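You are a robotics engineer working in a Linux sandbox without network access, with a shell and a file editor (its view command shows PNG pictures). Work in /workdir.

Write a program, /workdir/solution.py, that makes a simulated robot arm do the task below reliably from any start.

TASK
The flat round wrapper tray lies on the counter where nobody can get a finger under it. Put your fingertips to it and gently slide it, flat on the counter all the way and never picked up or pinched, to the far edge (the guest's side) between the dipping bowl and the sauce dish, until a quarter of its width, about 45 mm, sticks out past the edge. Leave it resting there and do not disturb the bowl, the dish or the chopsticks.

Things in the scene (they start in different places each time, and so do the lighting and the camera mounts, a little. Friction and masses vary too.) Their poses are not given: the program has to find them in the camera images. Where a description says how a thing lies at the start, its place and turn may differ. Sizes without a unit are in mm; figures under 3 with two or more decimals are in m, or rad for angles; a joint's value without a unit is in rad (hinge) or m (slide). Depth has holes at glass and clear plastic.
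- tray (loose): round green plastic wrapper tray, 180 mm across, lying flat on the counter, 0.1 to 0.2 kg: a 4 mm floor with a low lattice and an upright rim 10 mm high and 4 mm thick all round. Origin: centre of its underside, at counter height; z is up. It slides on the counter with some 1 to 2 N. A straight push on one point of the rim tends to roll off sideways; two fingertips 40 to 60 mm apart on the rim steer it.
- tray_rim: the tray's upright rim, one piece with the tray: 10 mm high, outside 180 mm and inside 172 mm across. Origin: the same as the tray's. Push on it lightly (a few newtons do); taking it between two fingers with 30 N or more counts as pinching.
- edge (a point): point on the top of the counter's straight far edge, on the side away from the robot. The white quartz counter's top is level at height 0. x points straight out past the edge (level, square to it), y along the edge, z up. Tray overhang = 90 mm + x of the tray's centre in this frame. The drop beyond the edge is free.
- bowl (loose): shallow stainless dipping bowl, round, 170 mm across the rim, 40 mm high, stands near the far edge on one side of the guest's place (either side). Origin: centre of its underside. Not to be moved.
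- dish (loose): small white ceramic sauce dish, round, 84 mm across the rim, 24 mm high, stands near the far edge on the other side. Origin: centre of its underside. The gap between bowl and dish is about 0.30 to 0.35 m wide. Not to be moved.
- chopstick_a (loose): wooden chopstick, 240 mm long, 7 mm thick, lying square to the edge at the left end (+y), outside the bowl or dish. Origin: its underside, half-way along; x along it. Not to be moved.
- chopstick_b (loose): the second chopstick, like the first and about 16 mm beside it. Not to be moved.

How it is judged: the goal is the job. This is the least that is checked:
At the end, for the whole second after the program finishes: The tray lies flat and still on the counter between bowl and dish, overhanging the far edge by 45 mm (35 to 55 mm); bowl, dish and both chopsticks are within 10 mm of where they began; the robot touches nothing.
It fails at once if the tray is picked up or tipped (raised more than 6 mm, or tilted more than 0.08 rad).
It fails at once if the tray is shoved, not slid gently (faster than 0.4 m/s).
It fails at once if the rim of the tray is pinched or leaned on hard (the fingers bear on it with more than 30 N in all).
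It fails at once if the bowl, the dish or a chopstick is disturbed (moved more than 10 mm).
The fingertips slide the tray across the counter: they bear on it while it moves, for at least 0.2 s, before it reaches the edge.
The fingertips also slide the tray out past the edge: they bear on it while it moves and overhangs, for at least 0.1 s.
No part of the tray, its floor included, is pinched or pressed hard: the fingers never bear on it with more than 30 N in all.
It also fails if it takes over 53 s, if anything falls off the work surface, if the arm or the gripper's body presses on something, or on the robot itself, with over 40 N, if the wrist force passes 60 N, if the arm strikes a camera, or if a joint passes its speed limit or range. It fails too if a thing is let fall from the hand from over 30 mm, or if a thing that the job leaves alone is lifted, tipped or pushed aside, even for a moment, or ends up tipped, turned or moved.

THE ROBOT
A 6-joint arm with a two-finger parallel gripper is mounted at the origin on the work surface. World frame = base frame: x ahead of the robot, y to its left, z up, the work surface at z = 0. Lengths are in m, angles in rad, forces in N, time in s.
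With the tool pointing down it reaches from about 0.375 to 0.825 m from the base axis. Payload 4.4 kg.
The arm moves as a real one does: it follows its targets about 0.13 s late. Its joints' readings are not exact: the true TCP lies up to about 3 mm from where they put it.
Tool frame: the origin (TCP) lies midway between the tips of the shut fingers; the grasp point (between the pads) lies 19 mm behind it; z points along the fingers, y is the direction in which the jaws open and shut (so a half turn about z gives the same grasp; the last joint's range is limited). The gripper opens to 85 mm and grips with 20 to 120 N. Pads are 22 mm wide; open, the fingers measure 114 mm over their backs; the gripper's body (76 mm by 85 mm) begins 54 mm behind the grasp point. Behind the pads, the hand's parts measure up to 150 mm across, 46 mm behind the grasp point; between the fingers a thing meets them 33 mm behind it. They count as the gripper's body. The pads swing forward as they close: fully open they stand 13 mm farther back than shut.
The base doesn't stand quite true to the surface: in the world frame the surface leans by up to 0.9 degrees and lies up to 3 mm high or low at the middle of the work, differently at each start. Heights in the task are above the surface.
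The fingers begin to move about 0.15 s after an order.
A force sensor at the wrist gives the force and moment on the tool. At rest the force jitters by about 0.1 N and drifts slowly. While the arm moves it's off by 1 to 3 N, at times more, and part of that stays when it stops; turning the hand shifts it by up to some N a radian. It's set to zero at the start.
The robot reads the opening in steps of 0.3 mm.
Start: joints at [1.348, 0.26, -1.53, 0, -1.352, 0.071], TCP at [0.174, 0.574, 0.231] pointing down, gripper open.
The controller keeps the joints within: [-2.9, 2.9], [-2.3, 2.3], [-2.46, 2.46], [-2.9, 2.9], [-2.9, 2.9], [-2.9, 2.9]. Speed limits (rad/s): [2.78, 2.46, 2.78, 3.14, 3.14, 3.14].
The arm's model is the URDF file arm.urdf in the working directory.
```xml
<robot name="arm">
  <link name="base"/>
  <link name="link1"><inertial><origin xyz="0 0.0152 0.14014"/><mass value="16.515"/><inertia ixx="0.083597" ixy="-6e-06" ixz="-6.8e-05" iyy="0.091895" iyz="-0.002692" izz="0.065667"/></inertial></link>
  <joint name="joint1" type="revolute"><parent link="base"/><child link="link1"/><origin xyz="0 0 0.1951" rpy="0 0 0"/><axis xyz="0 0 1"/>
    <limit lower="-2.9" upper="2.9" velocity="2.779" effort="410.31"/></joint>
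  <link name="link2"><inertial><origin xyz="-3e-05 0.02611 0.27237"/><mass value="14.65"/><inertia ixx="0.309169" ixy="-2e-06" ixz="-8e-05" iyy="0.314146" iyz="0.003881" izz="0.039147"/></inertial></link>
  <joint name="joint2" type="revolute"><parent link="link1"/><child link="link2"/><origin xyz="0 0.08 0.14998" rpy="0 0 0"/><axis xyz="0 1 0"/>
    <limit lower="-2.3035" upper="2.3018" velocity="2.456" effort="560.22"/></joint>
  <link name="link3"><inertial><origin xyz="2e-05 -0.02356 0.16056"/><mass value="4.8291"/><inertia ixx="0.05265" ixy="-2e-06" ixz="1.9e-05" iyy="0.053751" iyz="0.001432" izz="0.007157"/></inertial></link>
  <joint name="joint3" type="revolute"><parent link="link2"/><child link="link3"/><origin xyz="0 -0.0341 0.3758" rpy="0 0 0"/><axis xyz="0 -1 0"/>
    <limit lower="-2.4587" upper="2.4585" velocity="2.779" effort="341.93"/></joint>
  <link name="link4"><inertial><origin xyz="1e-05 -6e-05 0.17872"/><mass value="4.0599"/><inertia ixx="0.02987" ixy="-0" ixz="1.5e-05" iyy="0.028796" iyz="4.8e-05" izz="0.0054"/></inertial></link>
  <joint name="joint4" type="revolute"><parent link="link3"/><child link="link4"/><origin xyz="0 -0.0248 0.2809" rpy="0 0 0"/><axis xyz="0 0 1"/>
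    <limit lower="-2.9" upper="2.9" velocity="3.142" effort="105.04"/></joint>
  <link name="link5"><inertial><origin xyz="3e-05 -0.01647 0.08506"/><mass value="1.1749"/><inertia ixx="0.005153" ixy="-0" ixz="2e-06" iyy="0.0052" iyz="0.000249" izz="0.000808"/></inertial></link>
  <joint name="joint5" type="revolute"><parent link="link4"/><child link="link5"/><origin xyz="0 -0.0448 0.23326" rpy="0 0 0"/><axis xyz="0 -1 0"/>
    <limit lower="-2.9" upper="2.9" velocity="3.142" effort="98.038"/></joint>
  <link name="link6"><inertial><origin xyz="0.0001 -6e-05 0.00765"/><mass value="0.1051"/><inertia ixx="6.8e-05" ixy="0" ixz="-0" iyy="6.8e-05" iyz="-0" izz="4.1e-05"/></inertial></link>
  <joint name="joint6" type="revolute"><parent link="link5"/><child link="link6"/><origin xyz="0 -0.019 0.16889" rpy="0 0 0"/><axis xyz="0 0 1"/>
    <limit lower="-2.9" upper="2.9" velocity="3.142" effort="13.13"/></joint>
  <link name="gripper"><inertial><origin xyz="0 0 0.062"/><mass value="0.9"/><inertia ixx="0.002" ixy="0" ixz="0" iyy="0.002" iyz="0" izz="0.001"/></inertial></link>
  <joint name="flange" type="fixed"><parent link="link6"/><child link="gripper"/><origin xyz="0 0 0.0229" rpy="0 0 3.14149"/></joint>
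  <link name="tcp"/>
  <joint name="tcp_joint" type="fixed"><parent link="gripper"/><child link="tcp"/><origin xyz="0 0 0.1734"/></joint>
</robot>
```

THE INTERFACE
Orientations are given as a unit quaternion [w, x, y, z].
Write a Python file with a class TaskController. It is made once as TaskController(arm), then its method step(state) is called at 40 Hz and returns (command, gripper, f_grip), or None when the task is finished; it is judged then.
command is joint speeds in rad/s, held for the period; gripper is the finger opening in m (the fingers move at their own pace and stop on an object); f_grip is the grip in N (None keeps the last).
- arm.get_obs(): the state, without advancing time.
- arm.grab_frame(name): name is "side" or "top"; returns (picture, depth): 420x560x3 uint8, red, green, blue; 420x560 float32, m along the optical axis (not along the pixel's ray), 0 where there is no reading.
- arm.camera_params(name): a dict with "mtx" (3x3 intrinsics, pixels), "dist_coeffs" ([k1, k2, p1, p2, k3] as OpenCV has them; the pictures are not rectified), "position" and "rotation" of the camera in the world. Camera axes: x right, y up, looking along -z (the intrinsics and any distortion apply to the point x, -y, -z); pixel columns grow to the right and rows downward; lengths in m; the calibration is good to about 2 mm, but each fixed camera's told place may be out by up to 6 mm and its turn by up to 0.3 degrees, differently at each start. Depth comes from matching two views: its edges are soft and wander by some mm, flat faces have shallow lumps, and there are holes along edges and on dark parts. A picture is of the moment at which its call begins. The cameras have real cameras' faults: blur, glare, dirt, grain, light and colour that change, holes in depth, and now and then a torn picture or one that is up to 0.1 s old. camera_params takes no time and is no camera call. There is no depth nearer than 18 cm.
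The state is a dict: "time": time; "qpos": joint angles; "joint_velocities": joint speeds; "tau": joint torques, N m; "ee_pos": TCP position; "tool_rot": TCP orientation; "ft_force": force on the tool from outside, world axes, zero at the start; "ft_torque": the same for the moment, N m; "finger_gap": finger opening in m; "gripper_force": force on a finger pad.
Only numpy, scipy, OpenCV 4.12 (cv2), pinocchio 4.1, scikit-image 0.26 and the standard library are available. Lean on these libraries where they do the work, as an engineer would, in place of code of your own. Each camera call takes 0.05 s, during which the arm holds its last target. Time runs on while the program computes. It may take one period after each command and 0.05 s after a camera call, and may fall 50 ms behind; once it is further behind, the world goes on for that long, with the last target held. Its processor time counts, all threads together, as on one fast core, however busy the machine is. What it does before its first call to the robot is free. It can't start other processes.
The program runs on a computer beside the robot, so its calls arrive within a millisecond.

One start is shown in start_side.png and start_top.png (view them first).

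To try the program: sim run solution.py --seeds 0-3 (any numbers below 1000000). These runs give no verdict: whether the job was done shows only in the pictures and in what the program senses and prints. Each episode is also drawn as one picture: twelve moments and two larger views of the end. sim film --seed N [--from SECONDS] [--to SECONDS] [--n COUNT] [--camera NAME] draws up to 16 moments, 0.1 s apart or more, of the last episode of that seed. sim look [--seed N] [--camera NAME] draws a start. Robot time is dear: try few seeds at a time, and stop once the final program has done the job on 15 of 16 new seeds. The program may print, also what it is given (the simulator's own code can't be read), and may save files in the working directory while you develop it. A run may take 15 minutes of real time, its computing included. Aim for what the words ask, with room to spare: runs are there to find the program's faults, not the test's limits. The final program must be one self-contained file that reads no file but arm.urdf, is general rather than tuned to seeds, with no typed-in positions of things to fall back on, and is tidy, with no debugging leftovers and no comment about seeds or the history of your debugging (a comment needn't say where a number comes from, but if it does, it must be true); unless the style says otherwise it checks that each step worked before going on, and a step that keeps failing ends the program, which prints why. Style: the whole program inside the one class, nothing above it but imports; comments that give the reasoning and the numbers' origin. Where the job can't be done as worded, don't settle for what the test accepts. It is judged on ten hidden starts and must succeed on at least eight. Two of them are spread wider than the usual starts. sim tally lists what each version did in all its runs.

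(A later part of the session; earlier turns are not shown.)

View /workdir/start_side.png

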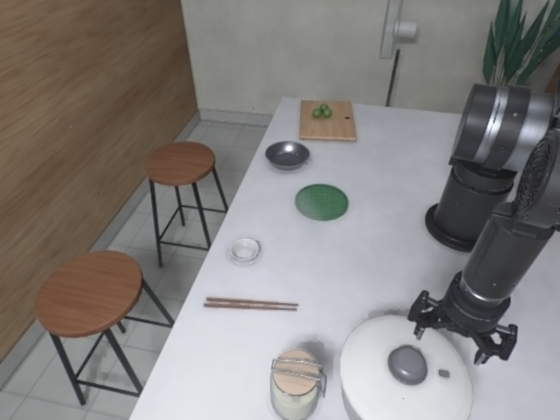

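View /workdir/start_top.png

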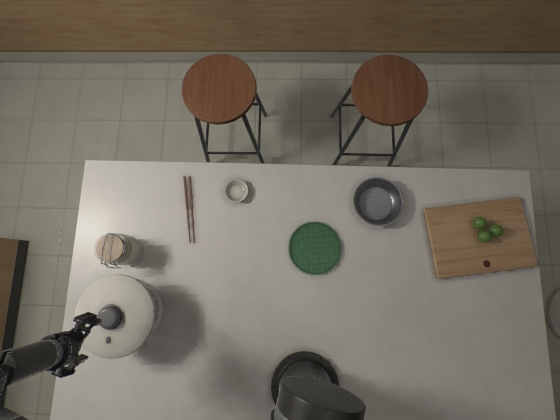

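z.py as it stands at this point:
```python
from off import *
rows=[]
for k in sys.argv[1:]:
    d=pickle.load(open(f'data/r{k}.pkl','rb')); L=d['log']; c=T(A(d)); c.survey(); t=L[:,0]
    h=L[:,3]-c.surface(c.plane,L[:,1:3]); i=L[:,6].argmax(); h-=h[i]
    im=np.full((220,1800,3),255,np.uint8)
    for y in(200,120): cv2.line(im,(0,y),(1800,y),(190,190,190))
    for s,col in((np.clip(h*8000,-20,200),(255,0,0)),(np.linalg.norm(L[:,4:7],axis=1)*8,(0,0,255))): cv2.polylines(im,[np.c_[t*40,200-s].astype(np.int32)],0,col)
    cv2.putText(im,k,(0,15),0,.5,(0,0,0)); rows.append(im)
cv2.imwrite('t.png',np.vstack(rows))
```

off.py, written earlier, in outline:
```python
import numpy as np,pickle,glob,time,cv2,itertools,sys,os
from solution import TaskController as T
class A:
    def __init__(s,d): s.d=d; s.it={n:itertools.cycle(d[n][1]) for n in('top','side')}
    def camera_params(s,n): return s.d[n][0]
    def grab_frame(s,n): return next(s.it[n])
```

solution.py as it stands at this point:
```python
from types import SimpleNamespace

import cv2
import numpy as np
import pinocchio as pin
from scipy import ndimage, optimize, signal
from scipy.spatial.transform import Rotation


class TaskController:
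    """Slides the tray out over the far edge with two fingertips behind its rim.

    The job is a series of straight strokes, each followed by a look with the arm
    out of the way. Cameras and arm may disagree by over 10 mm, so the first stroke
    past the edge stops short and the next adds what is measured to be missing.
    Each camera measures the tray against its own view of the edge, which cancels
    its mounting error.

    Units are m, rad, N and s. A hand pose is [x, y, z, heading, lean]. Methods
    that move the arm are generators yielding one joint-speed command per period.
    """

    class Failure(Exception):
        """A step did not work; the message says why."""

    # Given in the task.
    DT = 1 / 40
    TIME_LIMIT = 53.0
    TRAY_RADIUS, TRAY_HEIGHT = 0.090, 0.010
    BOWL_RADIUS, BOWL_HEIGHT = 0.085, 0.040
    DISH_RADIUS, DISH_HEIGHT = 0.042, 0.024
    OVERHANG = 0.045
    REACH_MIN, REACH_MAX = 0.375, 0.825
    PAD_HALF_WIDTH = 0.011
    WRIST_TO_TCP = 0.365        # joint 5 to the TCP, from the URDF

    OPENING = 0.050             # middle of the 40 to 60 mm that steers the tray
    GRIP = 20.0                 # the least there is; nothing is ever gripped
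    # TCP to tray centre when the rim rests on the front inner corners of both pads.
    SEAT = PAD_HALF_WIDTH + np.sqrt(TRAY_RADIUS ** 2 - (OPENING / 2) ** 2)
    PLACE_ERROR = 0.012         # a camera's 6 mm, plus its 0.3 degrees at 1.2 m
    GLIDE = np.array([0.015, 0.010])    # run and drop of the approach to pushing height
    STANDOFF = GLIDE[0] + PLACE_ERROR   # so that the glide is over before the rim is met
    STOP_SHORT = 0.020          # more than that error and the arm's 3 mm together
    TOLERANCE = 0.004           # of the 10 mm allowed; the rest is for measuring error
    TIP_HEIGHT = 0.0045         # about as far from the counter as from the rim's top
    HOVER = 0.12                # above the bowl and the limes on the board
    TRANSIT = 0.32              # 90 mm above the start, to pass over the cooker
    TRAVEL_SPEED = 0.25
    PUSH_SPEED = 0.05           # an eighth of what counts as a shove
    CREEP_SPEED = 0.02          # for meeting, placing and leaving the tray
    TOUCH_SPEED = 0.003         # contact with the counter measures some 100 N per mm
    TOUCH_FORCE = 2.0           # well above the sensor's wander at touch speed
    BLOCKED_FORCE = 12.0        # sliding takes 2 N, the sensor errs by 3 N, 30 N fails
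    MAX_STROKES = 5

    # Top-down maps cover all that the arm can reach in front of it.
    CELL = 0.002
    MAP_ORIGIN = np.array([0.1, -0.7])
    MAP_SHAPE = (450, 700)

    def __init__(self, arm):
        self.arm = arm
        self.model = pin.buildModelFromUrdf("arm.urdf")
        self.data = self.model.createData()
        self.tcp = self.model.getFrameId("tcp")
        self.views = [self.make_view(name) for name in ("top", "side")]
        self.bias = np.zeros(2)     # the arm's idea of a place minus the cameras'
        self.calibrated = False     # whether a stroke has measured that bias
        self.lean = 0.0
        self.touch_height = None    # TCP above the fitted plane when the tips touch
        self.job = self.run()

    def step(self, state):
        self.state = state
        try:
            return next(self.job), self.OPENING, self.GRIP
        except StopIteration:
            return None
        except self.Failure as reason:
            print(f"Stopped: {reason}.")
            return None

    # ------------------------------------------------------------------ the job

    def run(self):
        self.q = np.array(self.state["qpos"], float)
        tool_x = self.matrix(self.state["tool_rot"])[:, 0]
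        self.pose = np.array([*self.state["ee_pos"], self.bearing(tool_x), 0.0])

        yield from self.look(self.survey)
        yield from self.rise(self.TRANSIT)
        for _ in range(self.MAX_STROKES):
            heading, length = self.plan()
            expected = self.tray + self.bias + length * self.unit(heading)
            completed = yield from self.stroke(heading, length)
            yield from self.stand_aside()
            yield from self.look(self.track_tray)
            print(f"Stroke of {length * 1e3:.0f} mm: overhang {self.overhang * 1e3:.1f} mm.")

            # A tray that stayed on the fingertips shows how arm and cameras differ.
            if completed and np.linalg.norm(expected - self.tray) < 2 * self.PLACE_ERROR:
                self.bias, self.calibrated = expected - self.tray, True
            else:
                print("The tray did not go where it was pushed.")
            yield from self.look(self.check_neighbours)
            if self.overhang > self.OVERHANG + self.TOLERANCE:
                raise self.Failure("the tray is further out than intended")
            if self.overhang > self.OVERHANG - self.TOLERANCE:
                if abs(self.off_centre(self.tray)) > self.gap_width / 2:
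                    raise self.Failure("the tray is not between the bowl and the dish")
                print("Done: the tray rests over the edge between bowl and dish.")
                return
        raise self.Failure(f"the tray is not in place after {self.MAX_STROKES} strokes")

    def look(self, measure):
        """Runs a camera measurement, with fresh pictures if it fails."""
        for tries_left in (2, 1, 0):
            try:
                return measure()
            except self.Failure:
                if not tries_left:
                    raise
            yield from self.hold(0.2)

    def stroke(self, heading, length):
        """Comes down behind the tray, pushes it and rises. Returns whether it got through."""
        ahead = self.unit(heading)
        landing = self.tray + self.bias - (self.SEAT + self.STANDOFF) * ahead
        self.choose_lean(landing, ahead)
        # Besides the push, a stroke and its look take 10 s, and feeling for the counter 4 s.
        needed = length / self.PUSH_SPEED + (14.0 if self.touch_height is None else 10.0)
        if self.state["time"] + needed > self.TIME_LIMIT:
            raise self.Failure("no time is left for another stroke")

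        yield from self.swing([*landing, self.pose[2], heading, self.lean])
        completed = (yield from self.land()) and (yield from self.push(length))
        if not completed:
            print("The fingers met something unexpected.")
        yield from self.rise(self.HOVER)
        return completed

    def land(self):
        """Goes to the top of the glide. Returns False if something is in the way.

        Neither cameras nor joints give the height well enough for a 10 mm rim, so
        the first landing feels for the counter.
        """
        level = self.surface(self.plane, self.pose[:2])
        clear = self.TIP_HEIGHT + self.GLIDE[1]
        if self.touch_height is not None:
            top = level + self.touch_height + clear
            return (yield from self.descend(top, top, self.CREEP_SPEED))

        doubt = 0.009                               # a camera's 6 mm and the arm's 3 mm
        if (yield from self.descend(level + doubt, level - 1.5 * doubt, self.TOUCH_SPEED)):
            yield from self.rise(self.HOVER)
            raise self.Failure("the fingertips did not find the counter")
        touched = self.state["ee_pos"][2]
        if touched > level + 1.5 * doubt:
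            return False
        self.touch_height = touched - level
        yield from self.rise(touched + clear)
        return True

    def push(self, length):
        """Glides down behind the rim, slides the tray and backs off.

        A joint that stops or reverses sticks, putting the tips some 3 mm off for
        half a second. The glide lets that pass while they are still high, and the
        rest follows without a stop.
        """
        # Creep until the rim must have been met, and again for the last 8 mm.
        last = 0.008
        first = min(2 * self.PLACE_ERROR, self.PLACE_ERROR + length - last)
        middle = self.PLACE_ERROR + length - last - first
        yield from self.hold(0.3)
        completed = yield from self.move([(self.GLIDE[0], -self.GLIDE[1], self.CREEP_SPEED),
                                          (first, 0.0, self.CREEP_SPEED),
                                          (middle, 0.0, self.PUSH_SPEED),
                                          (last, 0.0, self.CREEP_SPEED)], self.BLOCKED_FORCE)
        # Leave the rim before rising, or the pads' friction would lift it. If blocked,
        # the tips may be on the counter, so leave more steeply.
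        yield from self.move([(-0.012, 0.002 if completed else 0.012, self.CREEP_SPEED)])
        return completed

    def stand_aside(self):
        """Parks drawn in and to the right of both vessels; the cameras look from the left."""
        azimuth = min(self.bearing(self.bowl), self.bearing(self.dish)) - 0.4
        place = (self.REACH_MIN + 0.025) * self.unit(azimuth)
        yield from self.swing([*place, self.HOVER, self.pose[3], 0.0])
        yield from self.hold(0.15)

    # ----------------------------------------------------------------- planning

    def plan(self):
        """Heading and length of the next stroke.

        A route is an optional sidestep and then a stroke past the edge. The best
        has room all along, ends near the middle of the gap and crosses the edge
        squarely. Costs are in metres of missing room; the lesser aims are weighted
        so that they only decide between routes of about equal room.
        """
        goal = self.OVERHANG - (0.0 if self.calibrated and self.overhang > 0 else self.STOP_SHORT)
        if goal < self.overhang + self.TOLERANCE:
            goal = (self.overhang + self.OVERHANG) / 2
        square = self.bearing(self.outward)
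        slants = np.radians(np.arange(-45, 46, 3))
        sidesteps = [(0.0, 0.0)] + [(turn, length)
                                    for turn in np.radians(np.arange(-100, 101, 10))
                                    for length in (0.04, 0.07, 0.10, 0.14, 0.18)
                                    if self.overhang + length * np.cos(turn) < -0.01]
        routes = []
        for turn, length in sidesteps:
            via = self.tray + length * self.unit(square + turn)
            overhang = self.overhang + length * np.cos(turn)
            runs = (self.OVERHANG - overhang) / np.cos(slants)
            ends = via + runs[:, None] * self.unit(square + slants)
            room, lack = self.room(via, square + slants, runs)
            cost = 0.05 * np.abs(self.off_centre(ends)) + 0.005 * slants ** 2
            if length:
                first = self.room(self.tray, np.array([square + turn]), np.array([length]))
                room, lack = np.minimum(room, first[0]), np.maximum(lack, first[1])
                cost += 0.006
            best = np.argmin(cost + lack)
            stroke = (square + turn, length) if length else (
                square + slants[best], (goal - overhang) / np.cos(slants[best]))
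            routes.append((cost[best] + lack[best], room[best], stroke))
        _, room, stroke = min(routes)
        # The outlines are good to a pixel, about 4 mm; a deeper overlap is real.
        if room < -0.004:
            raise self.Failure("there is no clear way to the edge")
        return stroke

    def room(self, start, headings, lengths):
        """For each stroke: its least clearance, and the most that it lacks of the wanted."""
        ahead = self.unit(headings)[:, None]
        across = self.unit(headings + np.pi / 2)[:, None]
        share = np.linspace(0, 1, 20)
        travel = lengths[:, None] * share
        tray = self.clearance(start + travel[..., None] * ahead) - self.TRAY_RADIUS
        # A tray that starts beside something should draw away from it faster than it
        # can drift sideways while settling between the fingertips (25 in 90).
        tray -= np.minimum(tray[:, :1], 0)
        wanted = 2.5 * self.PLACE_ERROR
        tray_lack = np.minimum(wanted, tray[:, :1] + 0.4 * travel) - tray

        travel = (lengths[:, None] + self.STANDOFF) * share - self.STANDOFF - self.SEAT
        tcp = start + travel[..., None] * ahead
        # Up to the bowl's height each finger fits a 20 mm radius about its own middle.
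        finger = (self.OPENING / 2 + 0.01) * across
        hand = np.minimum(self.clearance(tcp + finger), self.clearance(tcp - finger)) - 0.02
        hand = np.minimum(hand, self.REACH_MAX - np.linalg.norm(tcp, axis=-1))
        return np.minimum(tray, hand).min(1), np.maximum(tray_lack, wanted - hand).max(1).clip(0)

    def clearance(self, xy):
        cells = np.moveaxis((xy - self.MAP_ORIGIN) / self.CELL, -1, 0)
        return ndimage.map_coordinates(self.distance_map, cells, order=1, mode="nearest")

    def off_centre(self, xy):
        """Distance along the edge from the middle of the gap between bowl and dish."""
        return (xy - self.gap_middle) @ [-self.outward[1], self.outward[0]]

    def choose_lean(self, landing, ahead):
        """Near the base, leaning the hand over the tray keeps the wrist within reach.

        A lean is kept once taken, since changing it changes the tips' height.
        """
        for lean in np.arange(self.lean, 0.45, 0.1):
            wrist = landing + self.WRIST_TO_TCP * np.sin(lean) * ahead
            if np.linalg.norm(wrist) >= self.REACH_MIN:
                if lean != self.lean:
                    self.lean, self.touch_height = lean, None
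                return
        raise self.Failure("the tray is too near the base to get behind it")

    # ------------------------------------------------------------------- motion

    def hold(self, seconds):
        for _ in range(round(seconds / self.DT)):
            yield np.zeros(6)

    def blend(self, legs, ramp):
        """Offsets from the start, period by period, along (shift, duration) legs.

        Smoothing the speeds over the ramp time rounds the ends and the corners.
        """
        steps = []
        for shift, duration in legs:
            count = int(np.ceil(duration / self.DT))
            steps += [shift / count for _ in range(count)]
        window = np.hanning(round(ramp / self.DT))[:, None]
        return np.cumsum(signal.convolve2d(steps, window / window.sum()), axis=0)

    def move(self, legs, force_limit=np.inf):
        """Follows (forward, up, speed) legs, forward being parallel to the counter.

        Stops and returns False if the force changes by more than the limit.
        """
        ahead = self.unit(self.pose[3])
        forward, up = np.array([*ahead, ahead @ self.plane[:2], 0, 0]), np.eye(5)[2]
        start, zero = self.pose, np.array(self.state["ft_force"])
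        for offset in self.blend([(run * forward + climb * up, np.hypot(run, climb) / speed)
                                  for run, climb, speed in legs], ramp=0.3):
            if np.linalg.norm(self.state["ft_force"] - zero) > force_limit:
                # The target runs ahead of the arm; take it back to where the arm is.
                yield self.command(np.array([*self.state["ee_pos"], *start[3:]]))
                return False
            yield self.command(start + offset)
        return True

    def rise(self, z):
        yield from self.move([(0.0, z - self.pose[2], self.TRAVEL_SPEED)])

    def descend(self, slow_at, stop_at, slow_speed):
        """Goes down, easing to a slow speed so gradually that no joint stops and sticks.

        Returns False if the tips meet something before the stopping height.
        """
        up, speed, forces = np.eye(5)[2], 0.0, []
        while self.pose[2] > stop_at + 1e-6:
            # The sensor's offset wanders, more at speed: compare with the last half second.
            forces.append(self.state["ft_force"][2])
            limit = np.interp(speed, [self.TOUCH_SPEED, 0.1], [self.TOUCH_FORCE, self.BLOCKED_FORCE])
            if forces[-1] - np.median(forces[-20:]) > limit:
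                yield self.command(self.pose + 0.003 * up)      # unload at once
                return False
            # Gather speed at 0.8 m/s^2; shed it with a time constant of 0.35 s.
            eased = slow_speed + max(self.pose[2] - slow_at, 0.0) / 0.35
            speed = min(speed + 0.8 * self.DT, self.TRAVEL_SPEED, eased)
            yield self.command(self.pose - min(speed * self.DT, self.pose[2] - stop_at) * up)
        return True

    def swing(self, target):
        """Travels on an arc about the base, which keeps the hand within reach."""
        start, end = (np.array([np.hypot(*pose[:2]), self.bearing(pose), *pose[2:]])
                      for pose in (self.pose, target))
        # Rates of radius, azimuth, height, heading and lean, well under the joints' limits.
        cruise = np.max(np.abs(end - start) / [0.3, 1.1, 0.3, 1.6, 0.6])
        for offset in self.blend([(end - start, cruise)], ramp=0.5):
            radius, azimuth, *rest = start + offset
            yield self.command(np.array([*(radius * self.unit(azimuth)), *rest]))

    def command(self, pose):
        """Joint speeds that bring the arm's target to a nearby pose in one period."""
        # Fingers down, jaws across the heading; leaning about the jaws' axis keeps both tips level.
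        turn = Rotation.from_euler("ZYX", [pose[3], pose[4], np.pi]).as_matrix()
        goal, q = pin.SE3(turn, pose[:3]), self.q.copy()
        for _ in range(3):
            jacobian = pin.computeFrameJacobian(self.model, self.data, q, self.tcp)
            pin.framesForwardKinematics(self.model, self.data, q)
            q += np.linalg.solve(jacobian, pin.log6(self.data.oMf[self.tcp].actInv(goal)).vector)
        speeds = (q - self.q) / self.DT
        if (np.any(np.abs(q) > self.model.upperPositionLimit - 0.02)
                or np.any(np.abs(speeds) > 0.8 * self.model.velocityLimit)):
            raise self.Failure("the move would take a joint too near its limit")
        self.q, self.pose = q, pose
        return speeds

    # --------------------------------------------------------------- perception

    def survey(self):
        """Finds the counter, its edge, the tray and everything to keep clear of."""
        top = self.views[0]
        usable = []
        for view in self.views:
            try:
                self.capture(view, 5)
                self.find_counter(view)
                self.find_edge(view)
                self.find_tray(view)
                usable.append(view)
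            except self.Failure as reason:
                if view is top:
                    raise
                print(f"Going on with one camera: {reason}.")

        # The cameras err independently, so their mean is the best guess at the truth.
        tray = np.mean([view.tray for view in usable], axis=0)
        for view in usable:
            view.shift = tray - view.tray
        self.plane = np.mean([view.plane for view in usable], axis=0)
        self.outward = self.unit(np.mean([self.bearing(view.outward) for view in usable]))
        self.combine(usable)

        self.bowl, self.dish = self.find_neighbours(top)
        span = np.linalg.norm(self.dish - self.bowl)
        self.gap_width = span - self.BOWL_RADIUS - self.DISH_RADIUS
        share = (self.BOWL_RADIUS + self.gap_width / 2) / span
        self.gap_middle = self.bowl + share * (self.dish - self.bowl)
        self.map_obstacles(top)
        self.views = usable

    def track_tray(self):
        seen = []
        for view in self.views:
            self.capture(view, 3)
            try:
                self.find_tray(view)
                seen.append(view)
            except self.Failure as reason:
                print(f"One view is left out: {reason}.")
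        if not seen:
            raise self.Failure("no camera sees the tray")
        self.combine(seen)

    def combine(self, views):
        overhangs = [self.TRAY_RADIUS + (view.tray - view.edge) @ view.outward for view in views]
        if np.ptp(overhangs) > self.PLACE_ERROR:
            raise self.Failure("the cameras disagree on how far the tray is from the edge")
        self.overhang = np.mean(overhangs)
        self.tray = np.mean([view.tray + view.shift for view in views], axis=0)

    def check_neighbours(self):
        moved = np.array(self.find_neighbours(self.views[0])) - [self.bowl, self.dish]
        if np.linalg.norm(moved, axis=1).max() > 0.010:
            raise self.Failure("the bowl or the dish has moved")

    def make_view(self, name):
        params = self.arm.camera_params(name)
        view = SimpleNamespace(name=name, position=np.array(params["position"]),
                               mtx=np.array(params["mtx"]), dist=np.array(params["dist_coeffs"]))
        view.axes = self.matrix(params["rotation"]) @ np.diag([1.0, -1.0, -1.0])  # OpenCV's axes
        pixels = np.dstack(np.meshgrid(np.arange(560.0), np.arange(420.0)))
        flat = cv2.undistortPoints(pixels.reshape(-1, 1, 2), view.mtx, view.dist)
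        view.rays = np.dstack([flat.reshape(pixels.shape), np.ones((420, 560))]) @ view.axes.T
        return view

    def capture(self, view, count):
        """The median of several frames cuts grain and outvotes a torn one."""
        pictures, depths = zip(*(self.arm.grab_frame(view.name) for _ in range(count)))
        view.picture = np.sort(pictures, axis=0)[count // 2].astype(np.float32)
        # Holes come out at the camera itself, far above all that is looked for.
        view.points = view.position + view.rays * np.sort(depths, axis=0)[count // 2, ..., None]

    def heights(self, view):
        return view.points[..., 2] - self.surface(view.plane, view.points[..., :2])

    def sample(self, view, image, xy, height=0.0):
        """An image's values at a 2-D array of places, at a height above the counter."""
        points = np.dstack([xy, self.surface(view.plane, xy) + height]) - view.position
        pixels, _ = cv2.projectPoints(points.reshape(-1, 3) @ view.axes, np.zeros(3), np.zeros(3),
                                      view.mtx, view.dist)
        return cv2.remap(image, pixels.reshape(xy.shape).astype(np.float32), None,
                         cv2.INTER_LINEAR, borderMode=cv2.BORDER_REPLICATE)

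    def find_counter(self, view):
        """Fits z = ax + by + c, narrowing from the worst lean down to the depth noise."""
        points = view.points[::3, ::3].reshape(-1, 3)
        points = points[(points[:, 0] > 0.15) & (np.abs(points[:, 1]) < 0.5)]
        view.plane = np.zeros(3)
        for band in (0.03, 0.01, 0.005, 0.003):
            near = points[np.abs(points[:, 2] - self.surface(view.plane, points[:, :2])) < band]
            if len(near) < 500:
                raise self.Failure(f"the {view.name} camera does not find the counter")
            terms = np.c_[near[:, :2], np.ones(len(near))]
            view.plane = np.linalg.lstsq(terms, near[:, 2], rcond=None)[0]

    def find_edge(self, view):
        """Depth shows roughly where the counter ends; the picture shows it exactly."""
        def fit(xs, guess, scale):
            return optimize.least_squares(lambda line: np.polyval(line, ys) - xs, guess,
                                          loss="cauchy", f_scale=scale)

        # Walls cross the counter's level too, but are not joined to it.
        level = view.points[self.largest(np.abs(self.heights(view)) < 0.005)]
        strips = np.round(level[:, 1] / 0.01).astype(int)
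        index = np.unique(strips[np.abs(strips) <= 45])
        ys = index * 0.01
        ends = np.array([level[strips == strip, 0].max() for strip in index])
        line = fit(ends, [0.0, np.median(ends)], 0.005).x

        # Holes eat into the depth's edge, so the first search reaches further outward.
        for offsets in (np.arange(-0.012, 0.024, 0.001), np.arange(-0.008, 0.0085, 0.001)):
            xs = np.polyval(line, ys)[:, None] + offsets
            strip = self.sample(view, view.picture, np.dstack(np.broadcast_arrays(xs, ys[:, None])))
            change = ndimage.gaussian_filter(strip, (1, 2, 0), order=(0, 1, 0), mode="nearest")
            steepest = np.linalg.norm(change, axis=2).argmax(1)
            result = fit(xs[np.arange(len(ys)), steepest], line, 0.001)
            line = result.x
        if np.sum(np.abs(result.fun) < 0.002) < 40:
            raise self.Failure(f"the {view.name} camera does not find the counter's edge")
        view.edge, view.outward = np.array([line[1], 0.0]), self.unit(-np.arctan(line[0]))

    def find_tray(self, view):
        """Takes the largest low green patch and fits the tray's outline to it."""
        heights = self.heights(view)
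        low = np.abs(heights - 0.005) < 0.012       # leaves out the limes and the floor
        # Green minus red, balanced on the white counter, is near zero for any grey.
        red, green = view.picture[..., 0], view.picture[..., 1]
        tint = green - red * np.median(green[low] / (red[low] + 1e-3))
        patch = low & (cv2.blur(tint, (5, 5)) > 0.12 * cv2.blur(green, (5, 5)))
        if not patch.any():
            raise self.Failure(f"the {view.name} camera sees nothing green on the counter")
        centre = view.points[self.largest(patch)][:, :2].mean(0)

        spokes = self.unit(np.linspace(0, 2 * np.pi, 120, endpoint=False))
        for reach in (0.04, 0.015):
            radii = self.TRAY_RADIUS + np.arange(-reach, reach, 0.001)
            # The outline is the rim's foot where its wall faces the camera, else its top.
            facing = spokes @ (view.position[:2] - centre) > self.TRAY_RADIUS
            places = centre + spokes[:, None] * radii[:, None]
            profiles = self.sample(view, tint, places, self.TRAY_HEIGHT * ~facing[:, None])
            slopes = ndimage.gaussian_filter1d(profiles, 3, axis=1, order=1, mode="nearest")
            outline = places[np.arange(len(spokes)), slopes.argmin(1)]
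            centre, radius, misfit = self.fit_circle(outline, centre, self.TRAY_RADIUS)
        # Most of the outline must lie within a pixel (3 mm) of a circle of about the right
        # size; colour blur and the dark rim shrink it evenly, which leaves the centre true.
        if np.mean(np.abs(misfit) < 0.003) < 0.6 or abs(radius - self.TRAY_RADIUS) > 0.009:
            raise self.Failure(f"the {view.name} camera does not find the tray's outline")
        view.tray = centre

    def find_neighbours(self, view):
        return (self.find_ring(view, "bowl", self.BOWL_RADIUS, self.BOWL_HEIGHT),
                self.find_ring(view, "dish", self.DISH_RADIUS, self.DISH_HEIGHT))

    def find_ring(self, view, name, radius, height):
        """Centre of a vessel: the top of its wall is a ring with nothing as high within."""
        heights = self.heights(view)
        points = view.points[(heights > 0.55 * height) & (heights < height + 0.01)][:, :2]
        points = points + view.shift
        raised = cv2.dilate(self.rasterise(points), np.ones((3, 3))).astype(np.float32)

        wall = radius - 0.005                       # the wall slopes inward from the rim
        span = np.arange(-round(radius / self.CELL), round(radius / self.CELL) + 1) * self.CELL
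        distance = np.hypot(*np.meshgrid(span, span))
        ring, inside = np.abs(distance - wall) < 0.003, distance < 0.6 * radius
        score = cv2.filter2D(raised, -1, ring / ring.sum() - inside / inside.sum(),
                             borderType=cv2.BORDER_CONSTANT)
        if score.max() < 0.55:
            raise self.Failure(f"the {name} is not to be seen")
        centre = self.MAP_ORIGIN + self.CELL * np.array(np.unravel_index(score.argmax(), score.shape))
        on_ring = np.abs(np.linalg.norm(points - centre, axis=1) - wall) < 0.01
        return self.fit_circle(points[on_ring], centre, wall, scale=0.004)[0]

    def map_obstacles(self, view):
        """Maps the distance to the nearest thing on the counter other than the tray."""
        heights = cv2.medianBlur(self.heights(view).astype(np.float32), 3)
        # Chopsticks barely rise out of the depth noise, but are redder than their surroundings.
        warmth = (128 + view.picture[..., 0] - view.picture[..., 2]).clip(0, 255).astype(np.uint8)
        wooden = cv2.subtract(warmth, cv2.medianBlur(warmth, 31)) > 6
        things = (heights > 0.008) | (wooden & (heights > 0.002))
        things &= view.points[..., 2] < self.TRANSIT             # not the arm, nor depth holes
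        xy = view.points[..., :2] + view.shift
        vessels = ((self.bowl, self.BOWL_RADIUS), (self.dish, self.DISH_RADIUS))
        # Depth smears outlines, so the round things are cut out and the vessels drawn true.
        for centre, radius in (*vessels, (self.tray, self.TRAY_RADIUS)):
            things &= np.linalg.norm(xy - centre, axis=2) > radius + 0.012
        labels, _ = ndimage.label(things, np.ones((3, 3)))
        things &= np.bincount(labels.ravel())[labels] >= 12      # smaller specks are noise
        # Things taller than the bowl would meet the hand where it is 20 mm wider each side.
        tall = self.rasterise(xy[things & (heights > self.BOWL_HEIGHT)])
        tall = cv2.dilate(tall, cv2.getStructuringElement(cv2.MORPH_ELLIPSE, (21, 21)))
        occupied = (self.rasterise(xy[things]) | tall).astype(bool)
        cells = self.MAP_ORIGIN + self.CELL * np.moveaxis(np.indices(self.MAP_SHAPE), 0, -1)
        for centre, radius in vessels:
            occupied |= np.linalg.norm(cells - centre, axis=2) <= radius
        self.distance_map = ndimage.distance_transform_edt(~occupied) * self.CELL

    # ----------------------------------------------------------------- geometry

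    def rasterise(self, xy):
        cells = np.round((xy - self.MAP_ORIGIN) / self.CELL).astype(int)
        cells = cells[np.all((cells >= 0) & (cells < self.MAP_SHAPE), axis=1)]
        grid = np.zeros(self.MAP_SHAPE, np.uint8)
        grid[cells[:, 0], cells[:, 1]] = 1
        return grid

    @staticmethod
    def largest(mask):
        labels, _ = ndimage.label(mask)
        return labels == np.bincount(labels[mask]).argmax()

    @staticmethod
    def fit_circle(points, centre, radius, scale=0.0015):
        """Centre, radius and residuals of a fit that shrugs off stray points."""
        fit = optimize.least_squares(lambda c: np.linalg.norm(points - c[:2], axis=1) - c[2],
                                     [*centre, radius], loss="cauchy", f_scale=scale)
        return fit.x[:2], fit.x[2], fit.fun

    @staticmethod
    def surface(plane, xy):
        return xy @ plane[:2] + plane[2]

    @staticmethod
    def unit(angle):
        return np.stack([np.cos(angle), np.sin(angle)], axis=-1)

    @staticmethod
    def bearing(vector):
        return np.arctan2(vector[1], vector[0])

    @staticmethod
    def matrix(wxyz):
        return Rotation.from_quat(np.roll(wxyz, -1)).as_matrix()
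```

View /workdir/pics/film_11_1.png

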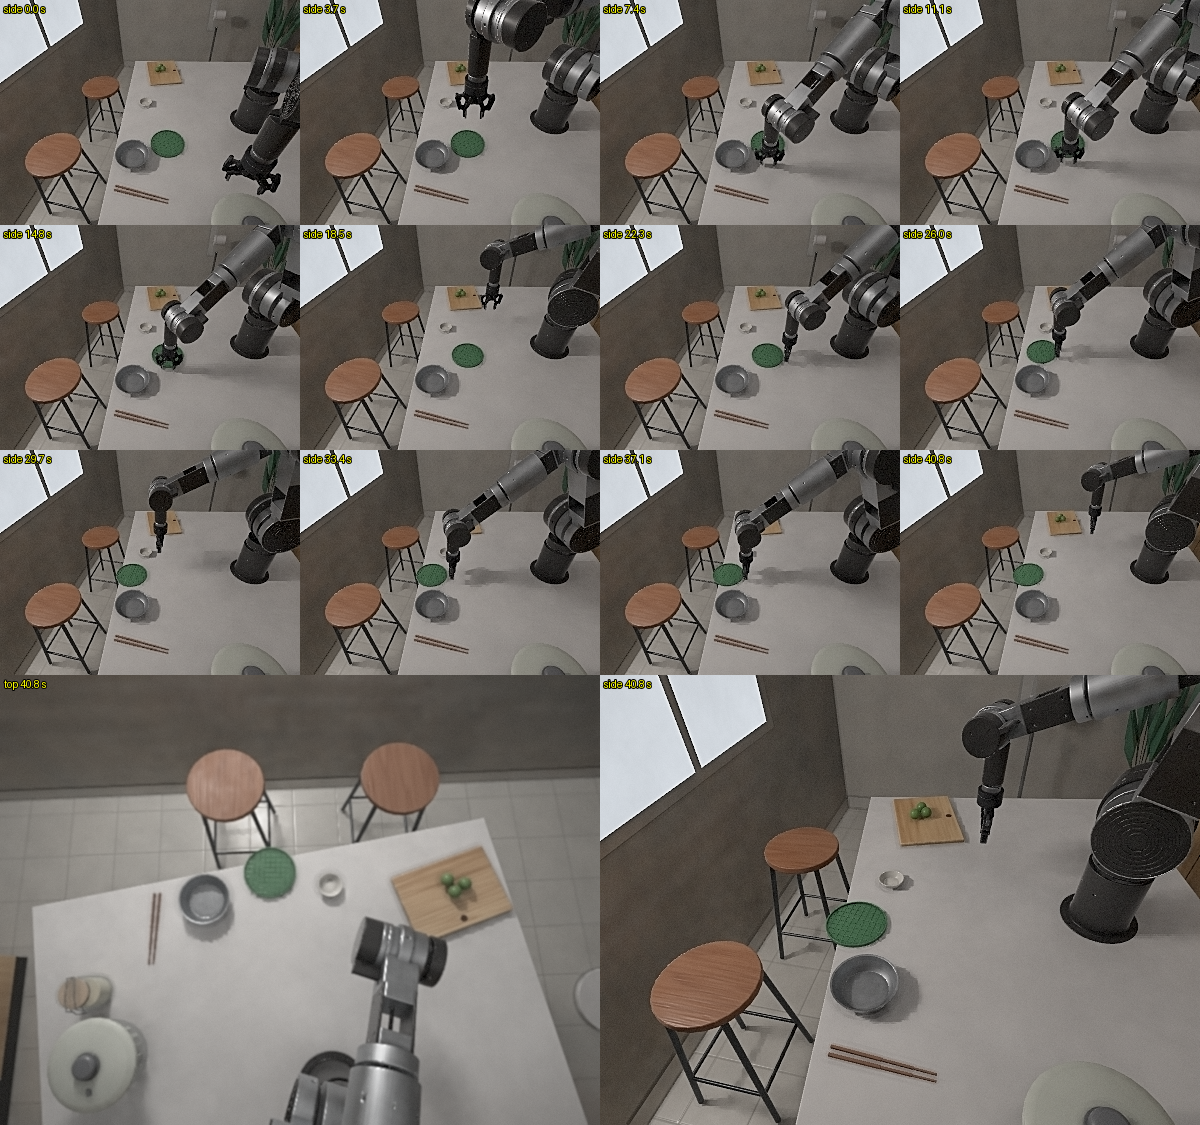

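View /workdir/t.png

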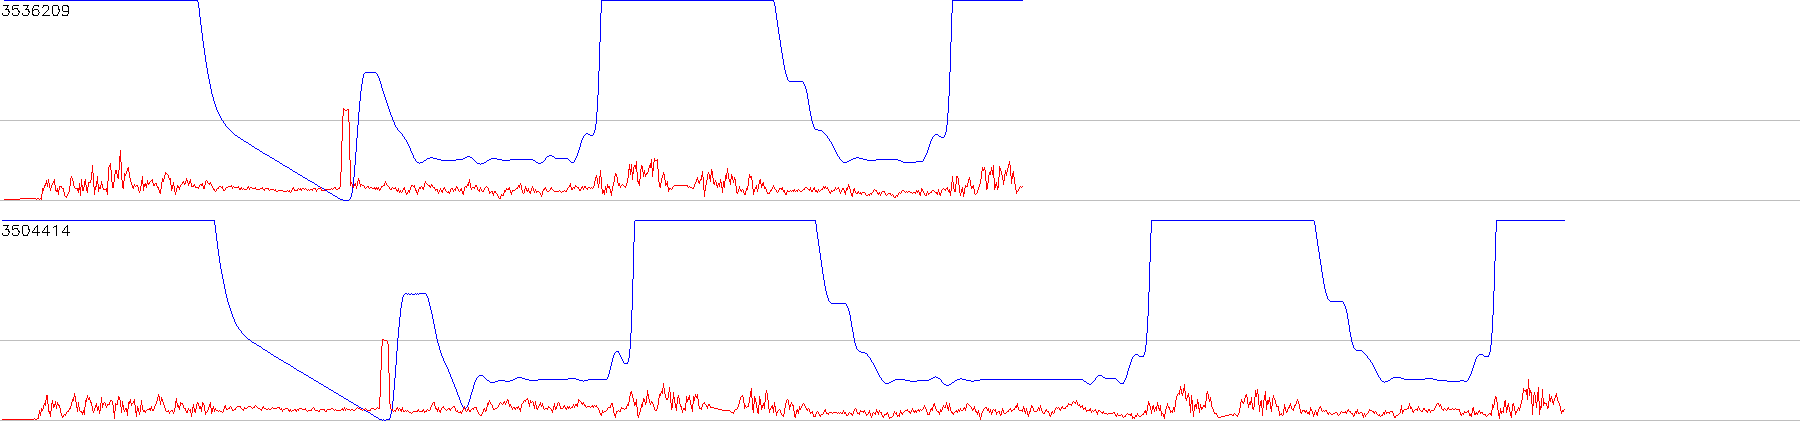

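```bash
cd /workdir; python3 - <<'E'
s=open('solution.py').read()
def R(a,b):
    global s
    assert s.count(a)==1,a
    s=s.replace(a,b)
def B(a,b,new):
    global s
    i=s.index(a); j=s.index(b,i); s=s[:i]+new+s[j:]
B("    GLIDE =","    STOP_SHORT","""    # Run and drop of the two legs, steep then shallow, that lead down to pushing height.
    GLIDE = np.array([[0.005, 0.007], [0.015, 0.003]])
    STANDOFF = 0.028            # the glide is all but over even if the rim is 12 mm nearer
""")
R("self.TIP_HEIGHT + self.GLIDE[1]","self.TIP_HEIGHT + self.GLIDE[:, 1].sum()")
B("        last = 0.008","        # Leave the rim","""        level_run = self.STANDOFF - self.GLIDE[:, 0].sum() + length
        last = 0.008
        first = min(2 * self.PLACE_ERROR, level_run - last)
        legs = [(run, -drop, self.CREEP_SPEED) for run, drop in self.GLIDE]
        legs += [(first, 0.0, self.CREEP_SPEED),
                 (level_run - last - first, 0.0, self.PUSH_SPEED),
                 (last, 0.0, self.CREEP_SPEED)]
        yield from self.hold(0.3)
        completed = yield from self.move(legs, self.BLOCKED_FORCE)
""")
R("""                print("The tray did not go where it was pushed.")
""","""                print("The tray did not go where it was pushed.")
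                self.touch_height = None    # a wrong height is the likeliest cause
""")
R("# more than that error and the arm's 3 mm together","# more than PLACE_ERROR and the arm's 3 mm together")
open('solution.py','w').write(s)
E
cat solution.py tail.py > dbg.py; for s in 5 7 9 11 13 22 23; do sim run dbg.py --seeds $s; done | tee o.txt; python3 z.py $(awk '/ file /{print $2}' o.txt)
```

```text
seed 5: ran (26.7 s, 0.3 s of it while the program computed)
  peaks (forces smoothed over 0.04 s; joint_speed as a share of its limit): {'wrist_N': 15.13, 'joint_speed': 0.4}
  printed:
      t 0.1 tray [ 0.6272 -0.0771] oh [-0.0337 -0.0339] qerr 0.0000
      plan 12 0.060 bias [0. 0.]
      t 16.2 tray [ 0.6871 -0.0685] oh [0.0251 0.0254] qerr 0.0036
    Stroke of 60 mm: overhang 25.2 mm.
      plan 6 0.020 bias [-0.0003 -0.0007]
      t 25.1 tray [ 0.7072 -0.0674] oh [0.0451 0.0453] qerr 0.0034
    Stroke of 20 mm: overhang 45.2 mm.
    Done: the tray rests over the edge between bowl and dish.
      touch 0.0008251511870546666 lean 0.0 bias [-0.0006 -0.0014] off -0.075 moved [0.0003 0.0002]
      file 3460920
seed 5 drawn, picture: /workdir/pics/film_12_5.png
1 run
seed 7: ran (28.16 s, 0.18 s of it while the program computed)
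  peaks (forces smoothed over 0.04 s; joint_speed as a share of its limit): {'wrist_N': 9.93, 'joint_speed': 0.38}
  printed:
      t 0.1 tray [0.5715 0.1035] oh [-0.0895 -0.0898] qerr 0.0000
      plan -33 0.137 bias [0. 0.]
      t 17.7 tray [0.6799 0.0196] oh [0.0266 0.0258] qerr 0.0039
    Stroke of 137 mm: overhang 26.2 mm.
      plan -6 0.019 bias [-0.0013 -0.0012]
      t 26.5 tray [0.6981 0.0145] oh [0.0453 0.0444] qerr 0.0038
    Stroke of 19 mm: overhang 44.9 mm.
    Done: the tray rests over the edge between bowl and dish.
      touch 0.0005034050116725945 lean 0.0 bias [-0.0011  0.0002] off 0.010 moved [0.0005 0.0003]
      file 3244629
seed 7 drawn, picture: /workdir/pics/film_13_7.png
1 run
seed 9: ran (24.73 s, 0.28 s of it while the program computed)
  peaks (forces smoothed over 0.04 s; joint_speed as a share of its limit): {'wrist_N': 10.37, 'joint_speed': 0.4}
  printed:
      t 0.1 tray [ 0.6751 -0.0709] oh [-0.0108 -0.0118] qerr 0.0000
      plan 15 0.038 bias [0. 0.]
      t 14.6 tray [ 0.716  -0.0538] oh [0.0319 0.0303] qerr 0.0028
    Stroke of 38 mm: overhang 31.1 mm.
      plan 3 0.014 bias [-0.0058 -0.0038]
      t 23.1 tray [ 0.7295 -0.0529] oh [0.0451 0.0441] qerr 0.0029
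    Stroke of 14 mm: overhang 44.6 mm.
    Done: the tray rests over the edge between bowl and dish.
      touch 0.0042827225417128335 lean 0.0 bias [-0.0055 -0.0026] off -0.045 moved [0.0004 0.0005]
      file 3580938
seed 9 drawn, picture: /workdir/pics/film_14_9.png
1 run
seed 11: ran (30.31 s, 0.18 s of it while the program computed)
  peaks (forces smoothed over 0.04 s; joint_speed as a share of its limit): {'wrist_N': 7.1, 'joint_speed': 0.42}
  printed:
      t 0.0 tray [ 0.4434 -0.1133] oh [-0.1621 -0.1626] qerr 0.0000
      plan 3 0.188 bias [0. 0.]
      t 20.1 tray [ 0.6316 -0.1354] oh [0.0271 0.0266] qerr 0.0033
    Stroke of 188 mm: overhang 26.9 mm.
      plan 6 0.018 bias [-0.0018  0.0005]
      t 28.7 tray [ 0.65   -0.1364] oh [0.0453 0.0451] qerr 0.0034
    Stroke of 18 mm: overhang 45.2 mm.
    Done: the tray rests over the edge between bowl and dish.
      touch -0.003575955722080925 lean 0.2 bias [-0.002   0.0003] off -0.001 moved [0.0003 0.0002]
      file 3358769
seed 11 drawn, picture: /workdir/pics/film_15_11.png
1 run
seed 13: ran (29.82 s, 0.17 s of it while the program computed)
  peaks (forces smoothed over 0.04 s; joint_speed as a share of its limit): {'wrist_N': 11.17, 'joint_speed': 0.38}
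  printed:
      t 0.0 tray [0.5607 0.1585] oh [-0.1233 -0.1227] qerr 0.0000
      plan -24 0.162 bias [0. 0.]
      t 19.3 tray [0.7027 0.0832] oh [0.0256 0.0243] qerr 0.0033
    Stroke of 162 mm: overhang 24.9 mm.
      plan -6 0.020 bias [-0.0002 -0.0031]
      t 28.2 tray [0.7225 0.0792] oh [0.0458 0.0441] qerr 0.0030
    Stroke of 20 mm: overhang 44.9 mm.
    Done: the tray rests over the edge between bowl and dish.
      touch -0.003303772673521048 lean 0.0 bias [-0.0001 -0.0028] off 0.007 moved [0.0002 0.0002]
      file 3804206
seed 13 drawn, picture: /workdir/pics/film_16_13.png
1 run
seed 22: ran (30.91 s, 0.16 s of it while the program computed)
  peaks (forces smoothed over 0.04 s; joint_speed as a share of its limit): {'wrist_N': 4.33, 'joint_speed': 0.5}
  printed:
      t 0.0 tray [ 0.4187 -0.0348] oh [-0.2141 -0.2165] qerr 0.0000
      plan -12 0.246 bias [0. 0.]
      t 20.6 tray [ 0.6618 -0.0742] oh [0.0259 0.0247] qerr 0.0039
    Stroke of 246 mm: overhang 25.3 mm.
      plan -6 0.020 bias [-0.0004  0.0011]
      t 29.3 tray [ 0.6807 -0.0757] oh [0.0443 0.0439] qerr 0.0046
    Stroke of 20 mm: overhang 44.1 mm.
    Done: the tray rests over the edge between bowl and dish.
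      touch -0.002123960627024117 lean 0.30000000000000004 bias [0.0005 0.0016] off 0.006 moved [0.0003 0.0006]
      file 3473260
seed 22 drawn, picture: /workdir/pics/film_17_22.png
1 run
seed 23: ran (28.23 s, 0.38 s of it while the program computed)
  peaks (forces smoothed over 0.04 s; joint_speed as a share of its limit): {'wrist_N': 11.89, 'joint_speed': 0.39}
  printed:
      t 0.1 tray [ 0.5601 -0.0107] oh [-0.0995 -0.0997] qerr 0.0000
      plan -3 0.125 bias [0. 0.]
      t 17.9 tray [ 0.6823 -0.0373] oh [0.0257 0.0246] qerr 0.0035
    Stroke of 125 mm: overhang 25.1 mm.
      plan 6 0.020 bias [0.0002 0.0027]
      t 26.6 tray [ 0.7023 -0.0396] oh [0.0456 0.0449] qerr 0.0030
    Stroke of 20 mm: overhang 45.3 mm.
    Done: the tray rests over the edge between bowl and dish.
      touch -0.0012814016396075437 lean 0.0 bias [0.0002 0.0043] off -0.002 moved [0.0001 0.0004]
      file 3523046
seed 23 drawn, picture: /workdir/pics/film_18_23.png
1 run
```

View /workdir/t.png

```bash
cd /workdir; cat > syn.py <<'E'
# planner + kinematics on synthetic, widely spread layouts (ideal pushing, no simulator)
from off import *
from scipy import ndimage
import collections,io,contextlib
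d=pickle.load(open('data/c3536209.pkl','rb')); rng=np.random.default_rng(0); res=collections.Counter(); TT=[];MC=[]
cells=T.MAP_ORIGIN+T.CELL*np.moveaxis(np.indices(T.MAP_SHAPE),0,-1)
class S(T):
    def make_view(s,n): return None
    def survey(s): s.t+=.7
    def check_neighbours(s): pass
    def plan(s): s.p=super().plan(); return s.p
    def track_tray(s):
        s.t+=.4; s.n+=1; v=s.p[1]*s.unit(s.p[0]); cl=s.clearance(s.tray+np.linspace(0,1,30)[:,None]*v)-.09
        if cl.min()<cl[0]-.001: s.mc=min(s.mc,cl.min())
        s.tray=s.tray+v; s.overhang+=v@s.outward
while len(TT)<250:
    U=rng.uniform; a=U(-.28,.28); o=T.unit(a); e=T.unit(a+np.pi/2); E=np.array([U(.66,.79),U(-.17,.17)]); sg=rng.choice([-1,1]); g=U(.27,.42)
    b=E+sg*(g/2+.085)*e-U(.08,.2)*o; di=E-sg*(g/2+.042)*e-U(.05,.15)*o; x=U(.1,.33); y=U(-.18,.18); t=E-x*o+y*e
    if np.linalg.norm(t-b)<.18 or np.linalg.norm(t-di)<.137 or np.linalg.norm(t)<.38: continue
    c=S(A(d)); c.t=0;c.n=0;c.mc=1; c.outward=o;c.tray=t;c.overhang=.09-x;c.bowl=b;c.dish=di;c.gap_middle=E;c.gap_width=g;c.plane=np.zeros(3)
    c.distance_map=np.minimum(np.linalg.norm(cells-b,axis=2)-.085,np.linalg.norm(cells-di,axis=2)-.042).clip(0)
    st=dict(d['st']); f=io.StringIO()
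    with contextlib.redirect_stdout(f):
        while c.step(st) is not None:
            c.t+=.025; st.update(time=c.t,ee_pos=c.pose[:3],ft_force=np.array([0,0,max(0,-c.pose[2])*1e5]))
    m=f.getvalue().splitlines()[-1]; res[m,c.n]+=1; TT.append(c.t); MC.append(c.mc)
    if 'Stop' in m: print(m,t,x,y,c.p,c.q)
print(res,max(TT),np.sort(MC)[:8])
E
python3 syn.py
```

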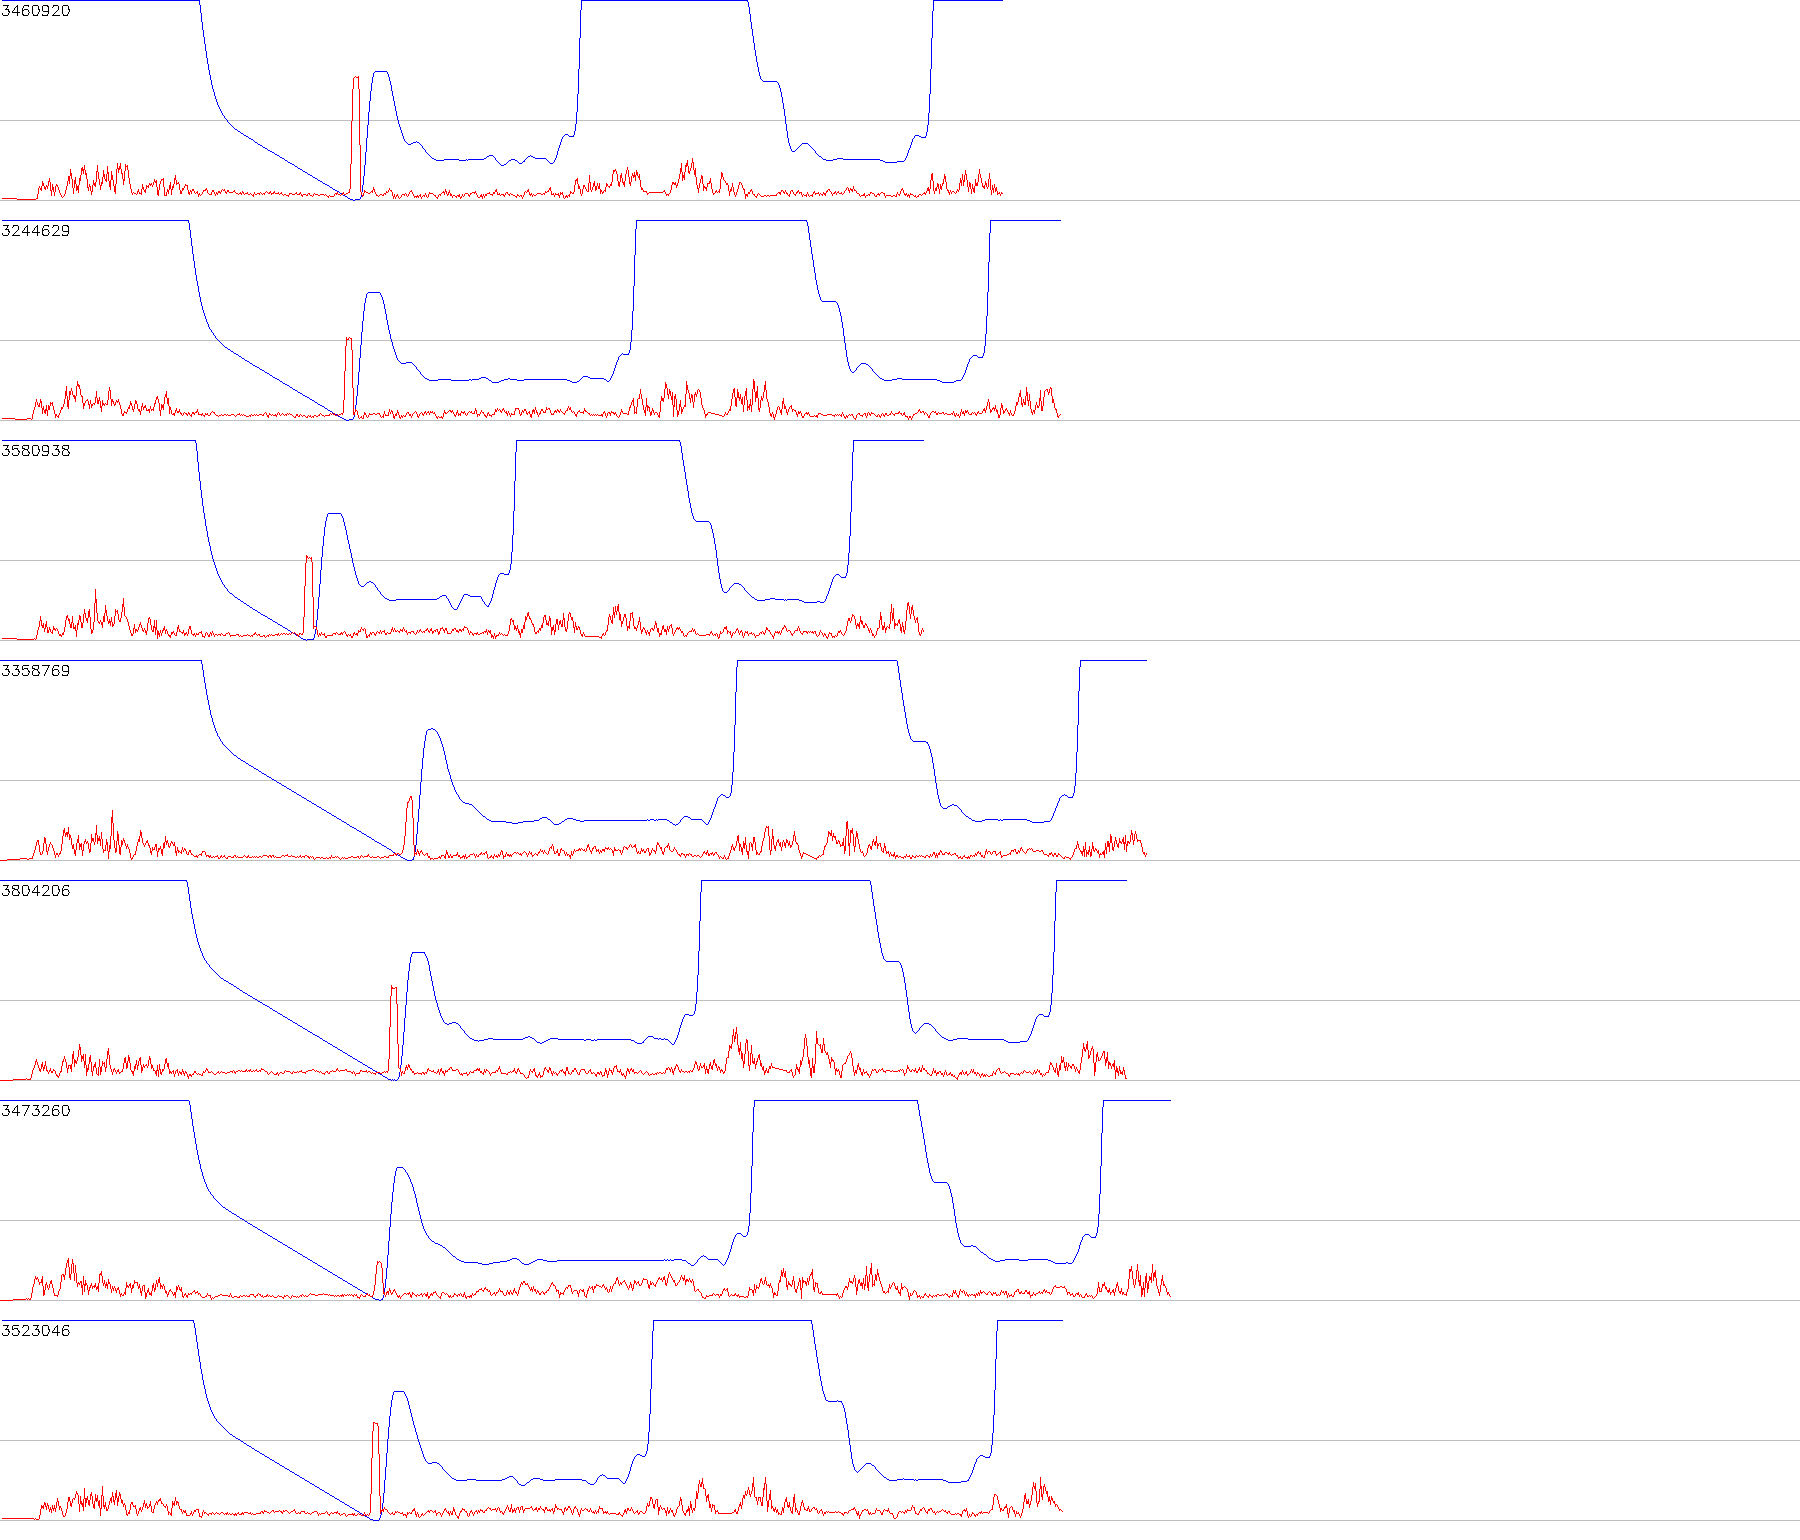

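```text
Stopped: the move would take a joint too near its limit. [ 0.4306 -0.048 ] 0.28799973290791847 -0.13546610821458827 (np.float64(-0.12783735868223106), np.float64(0.24731047778128873)) [-0.3842 -0.1992 -2.233  -0.0229 -1.1027 -1.8076]
Stopped: the move would take a joint too near its limit. [ 0.4511 -0.1374] 0.31055475582223496 -0.12436992098155764 (np.float64(-0.31585363189389903), np.float64(0.22154763428185437)) [-0.6551 -0.1688 -2.2041  0.     -1.1063 -1.5703]
Stopped: the tray is too near the base to get behind it. [ 0.3645 -0.1568] 0.3292692706993525 -0.14079865592382 (np.float64(0.07182872134630708), np.float64(0.2642692706993525)) [-0.7103 -0.1653 -2.2011  0.     -1.1058 -2.3528]
Stopped: the move would take a joint too near its limit. [ 0.4575 -0.1311] 0.2783729329690178 -0.1291439361829408 (np.float64(0.16897882583170482), np.float64(0.18932164683283878)) [-0.4811 -0.2117 -2.2448 -0.0321 -1.0996 -1.8667]
Stopped: the move would take a joint too near its limit. [ 0.5308 -0.1007] 0.24513392803817075 -0.17464302331231527 (np.float64(0.07960296284650863), np.float64(0.1187330217193011)) [-0.3789 -0.1232 -2.1639 -0.     -1.1008 -1.3737]
Stopped: the move would take a joint too near its limit. [0.5555 0.0228] 0.16912158500031071 -0.12080617427828977 (np.float64(-0.09622988735175264), np.float64(0.05693978821379024)) [-0.2399 -0.1033 -2.1459 -0.     -1.099  -1.2268]
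Stopped: the move would take a joint too near its limit. [ 0.462  -0.1537] 0.25389511203749515 -0.09855078776150632 (np.float64(-0.005244664791468928), np.float64(0.12037715456462118)) [-0.5703 -0.1728 -2.2076  0.     -1.1068 -1.516 ]
Counter({('Done: the tray rests over the edge between bowl and dish.', 2): 213, ('Done: the tray rests over the edge between bowl and dish.', 3): 30, ('Stopped: the move would take a joint too near its limit.', 1): 6, ('Stopped: the tray is too near the base to get behind it.', 1): 1}) 46.22499999999851 [0.0285 0.0299 0.0299 0.0301 0.0306 0.0308 0.0311 0.0312]
```

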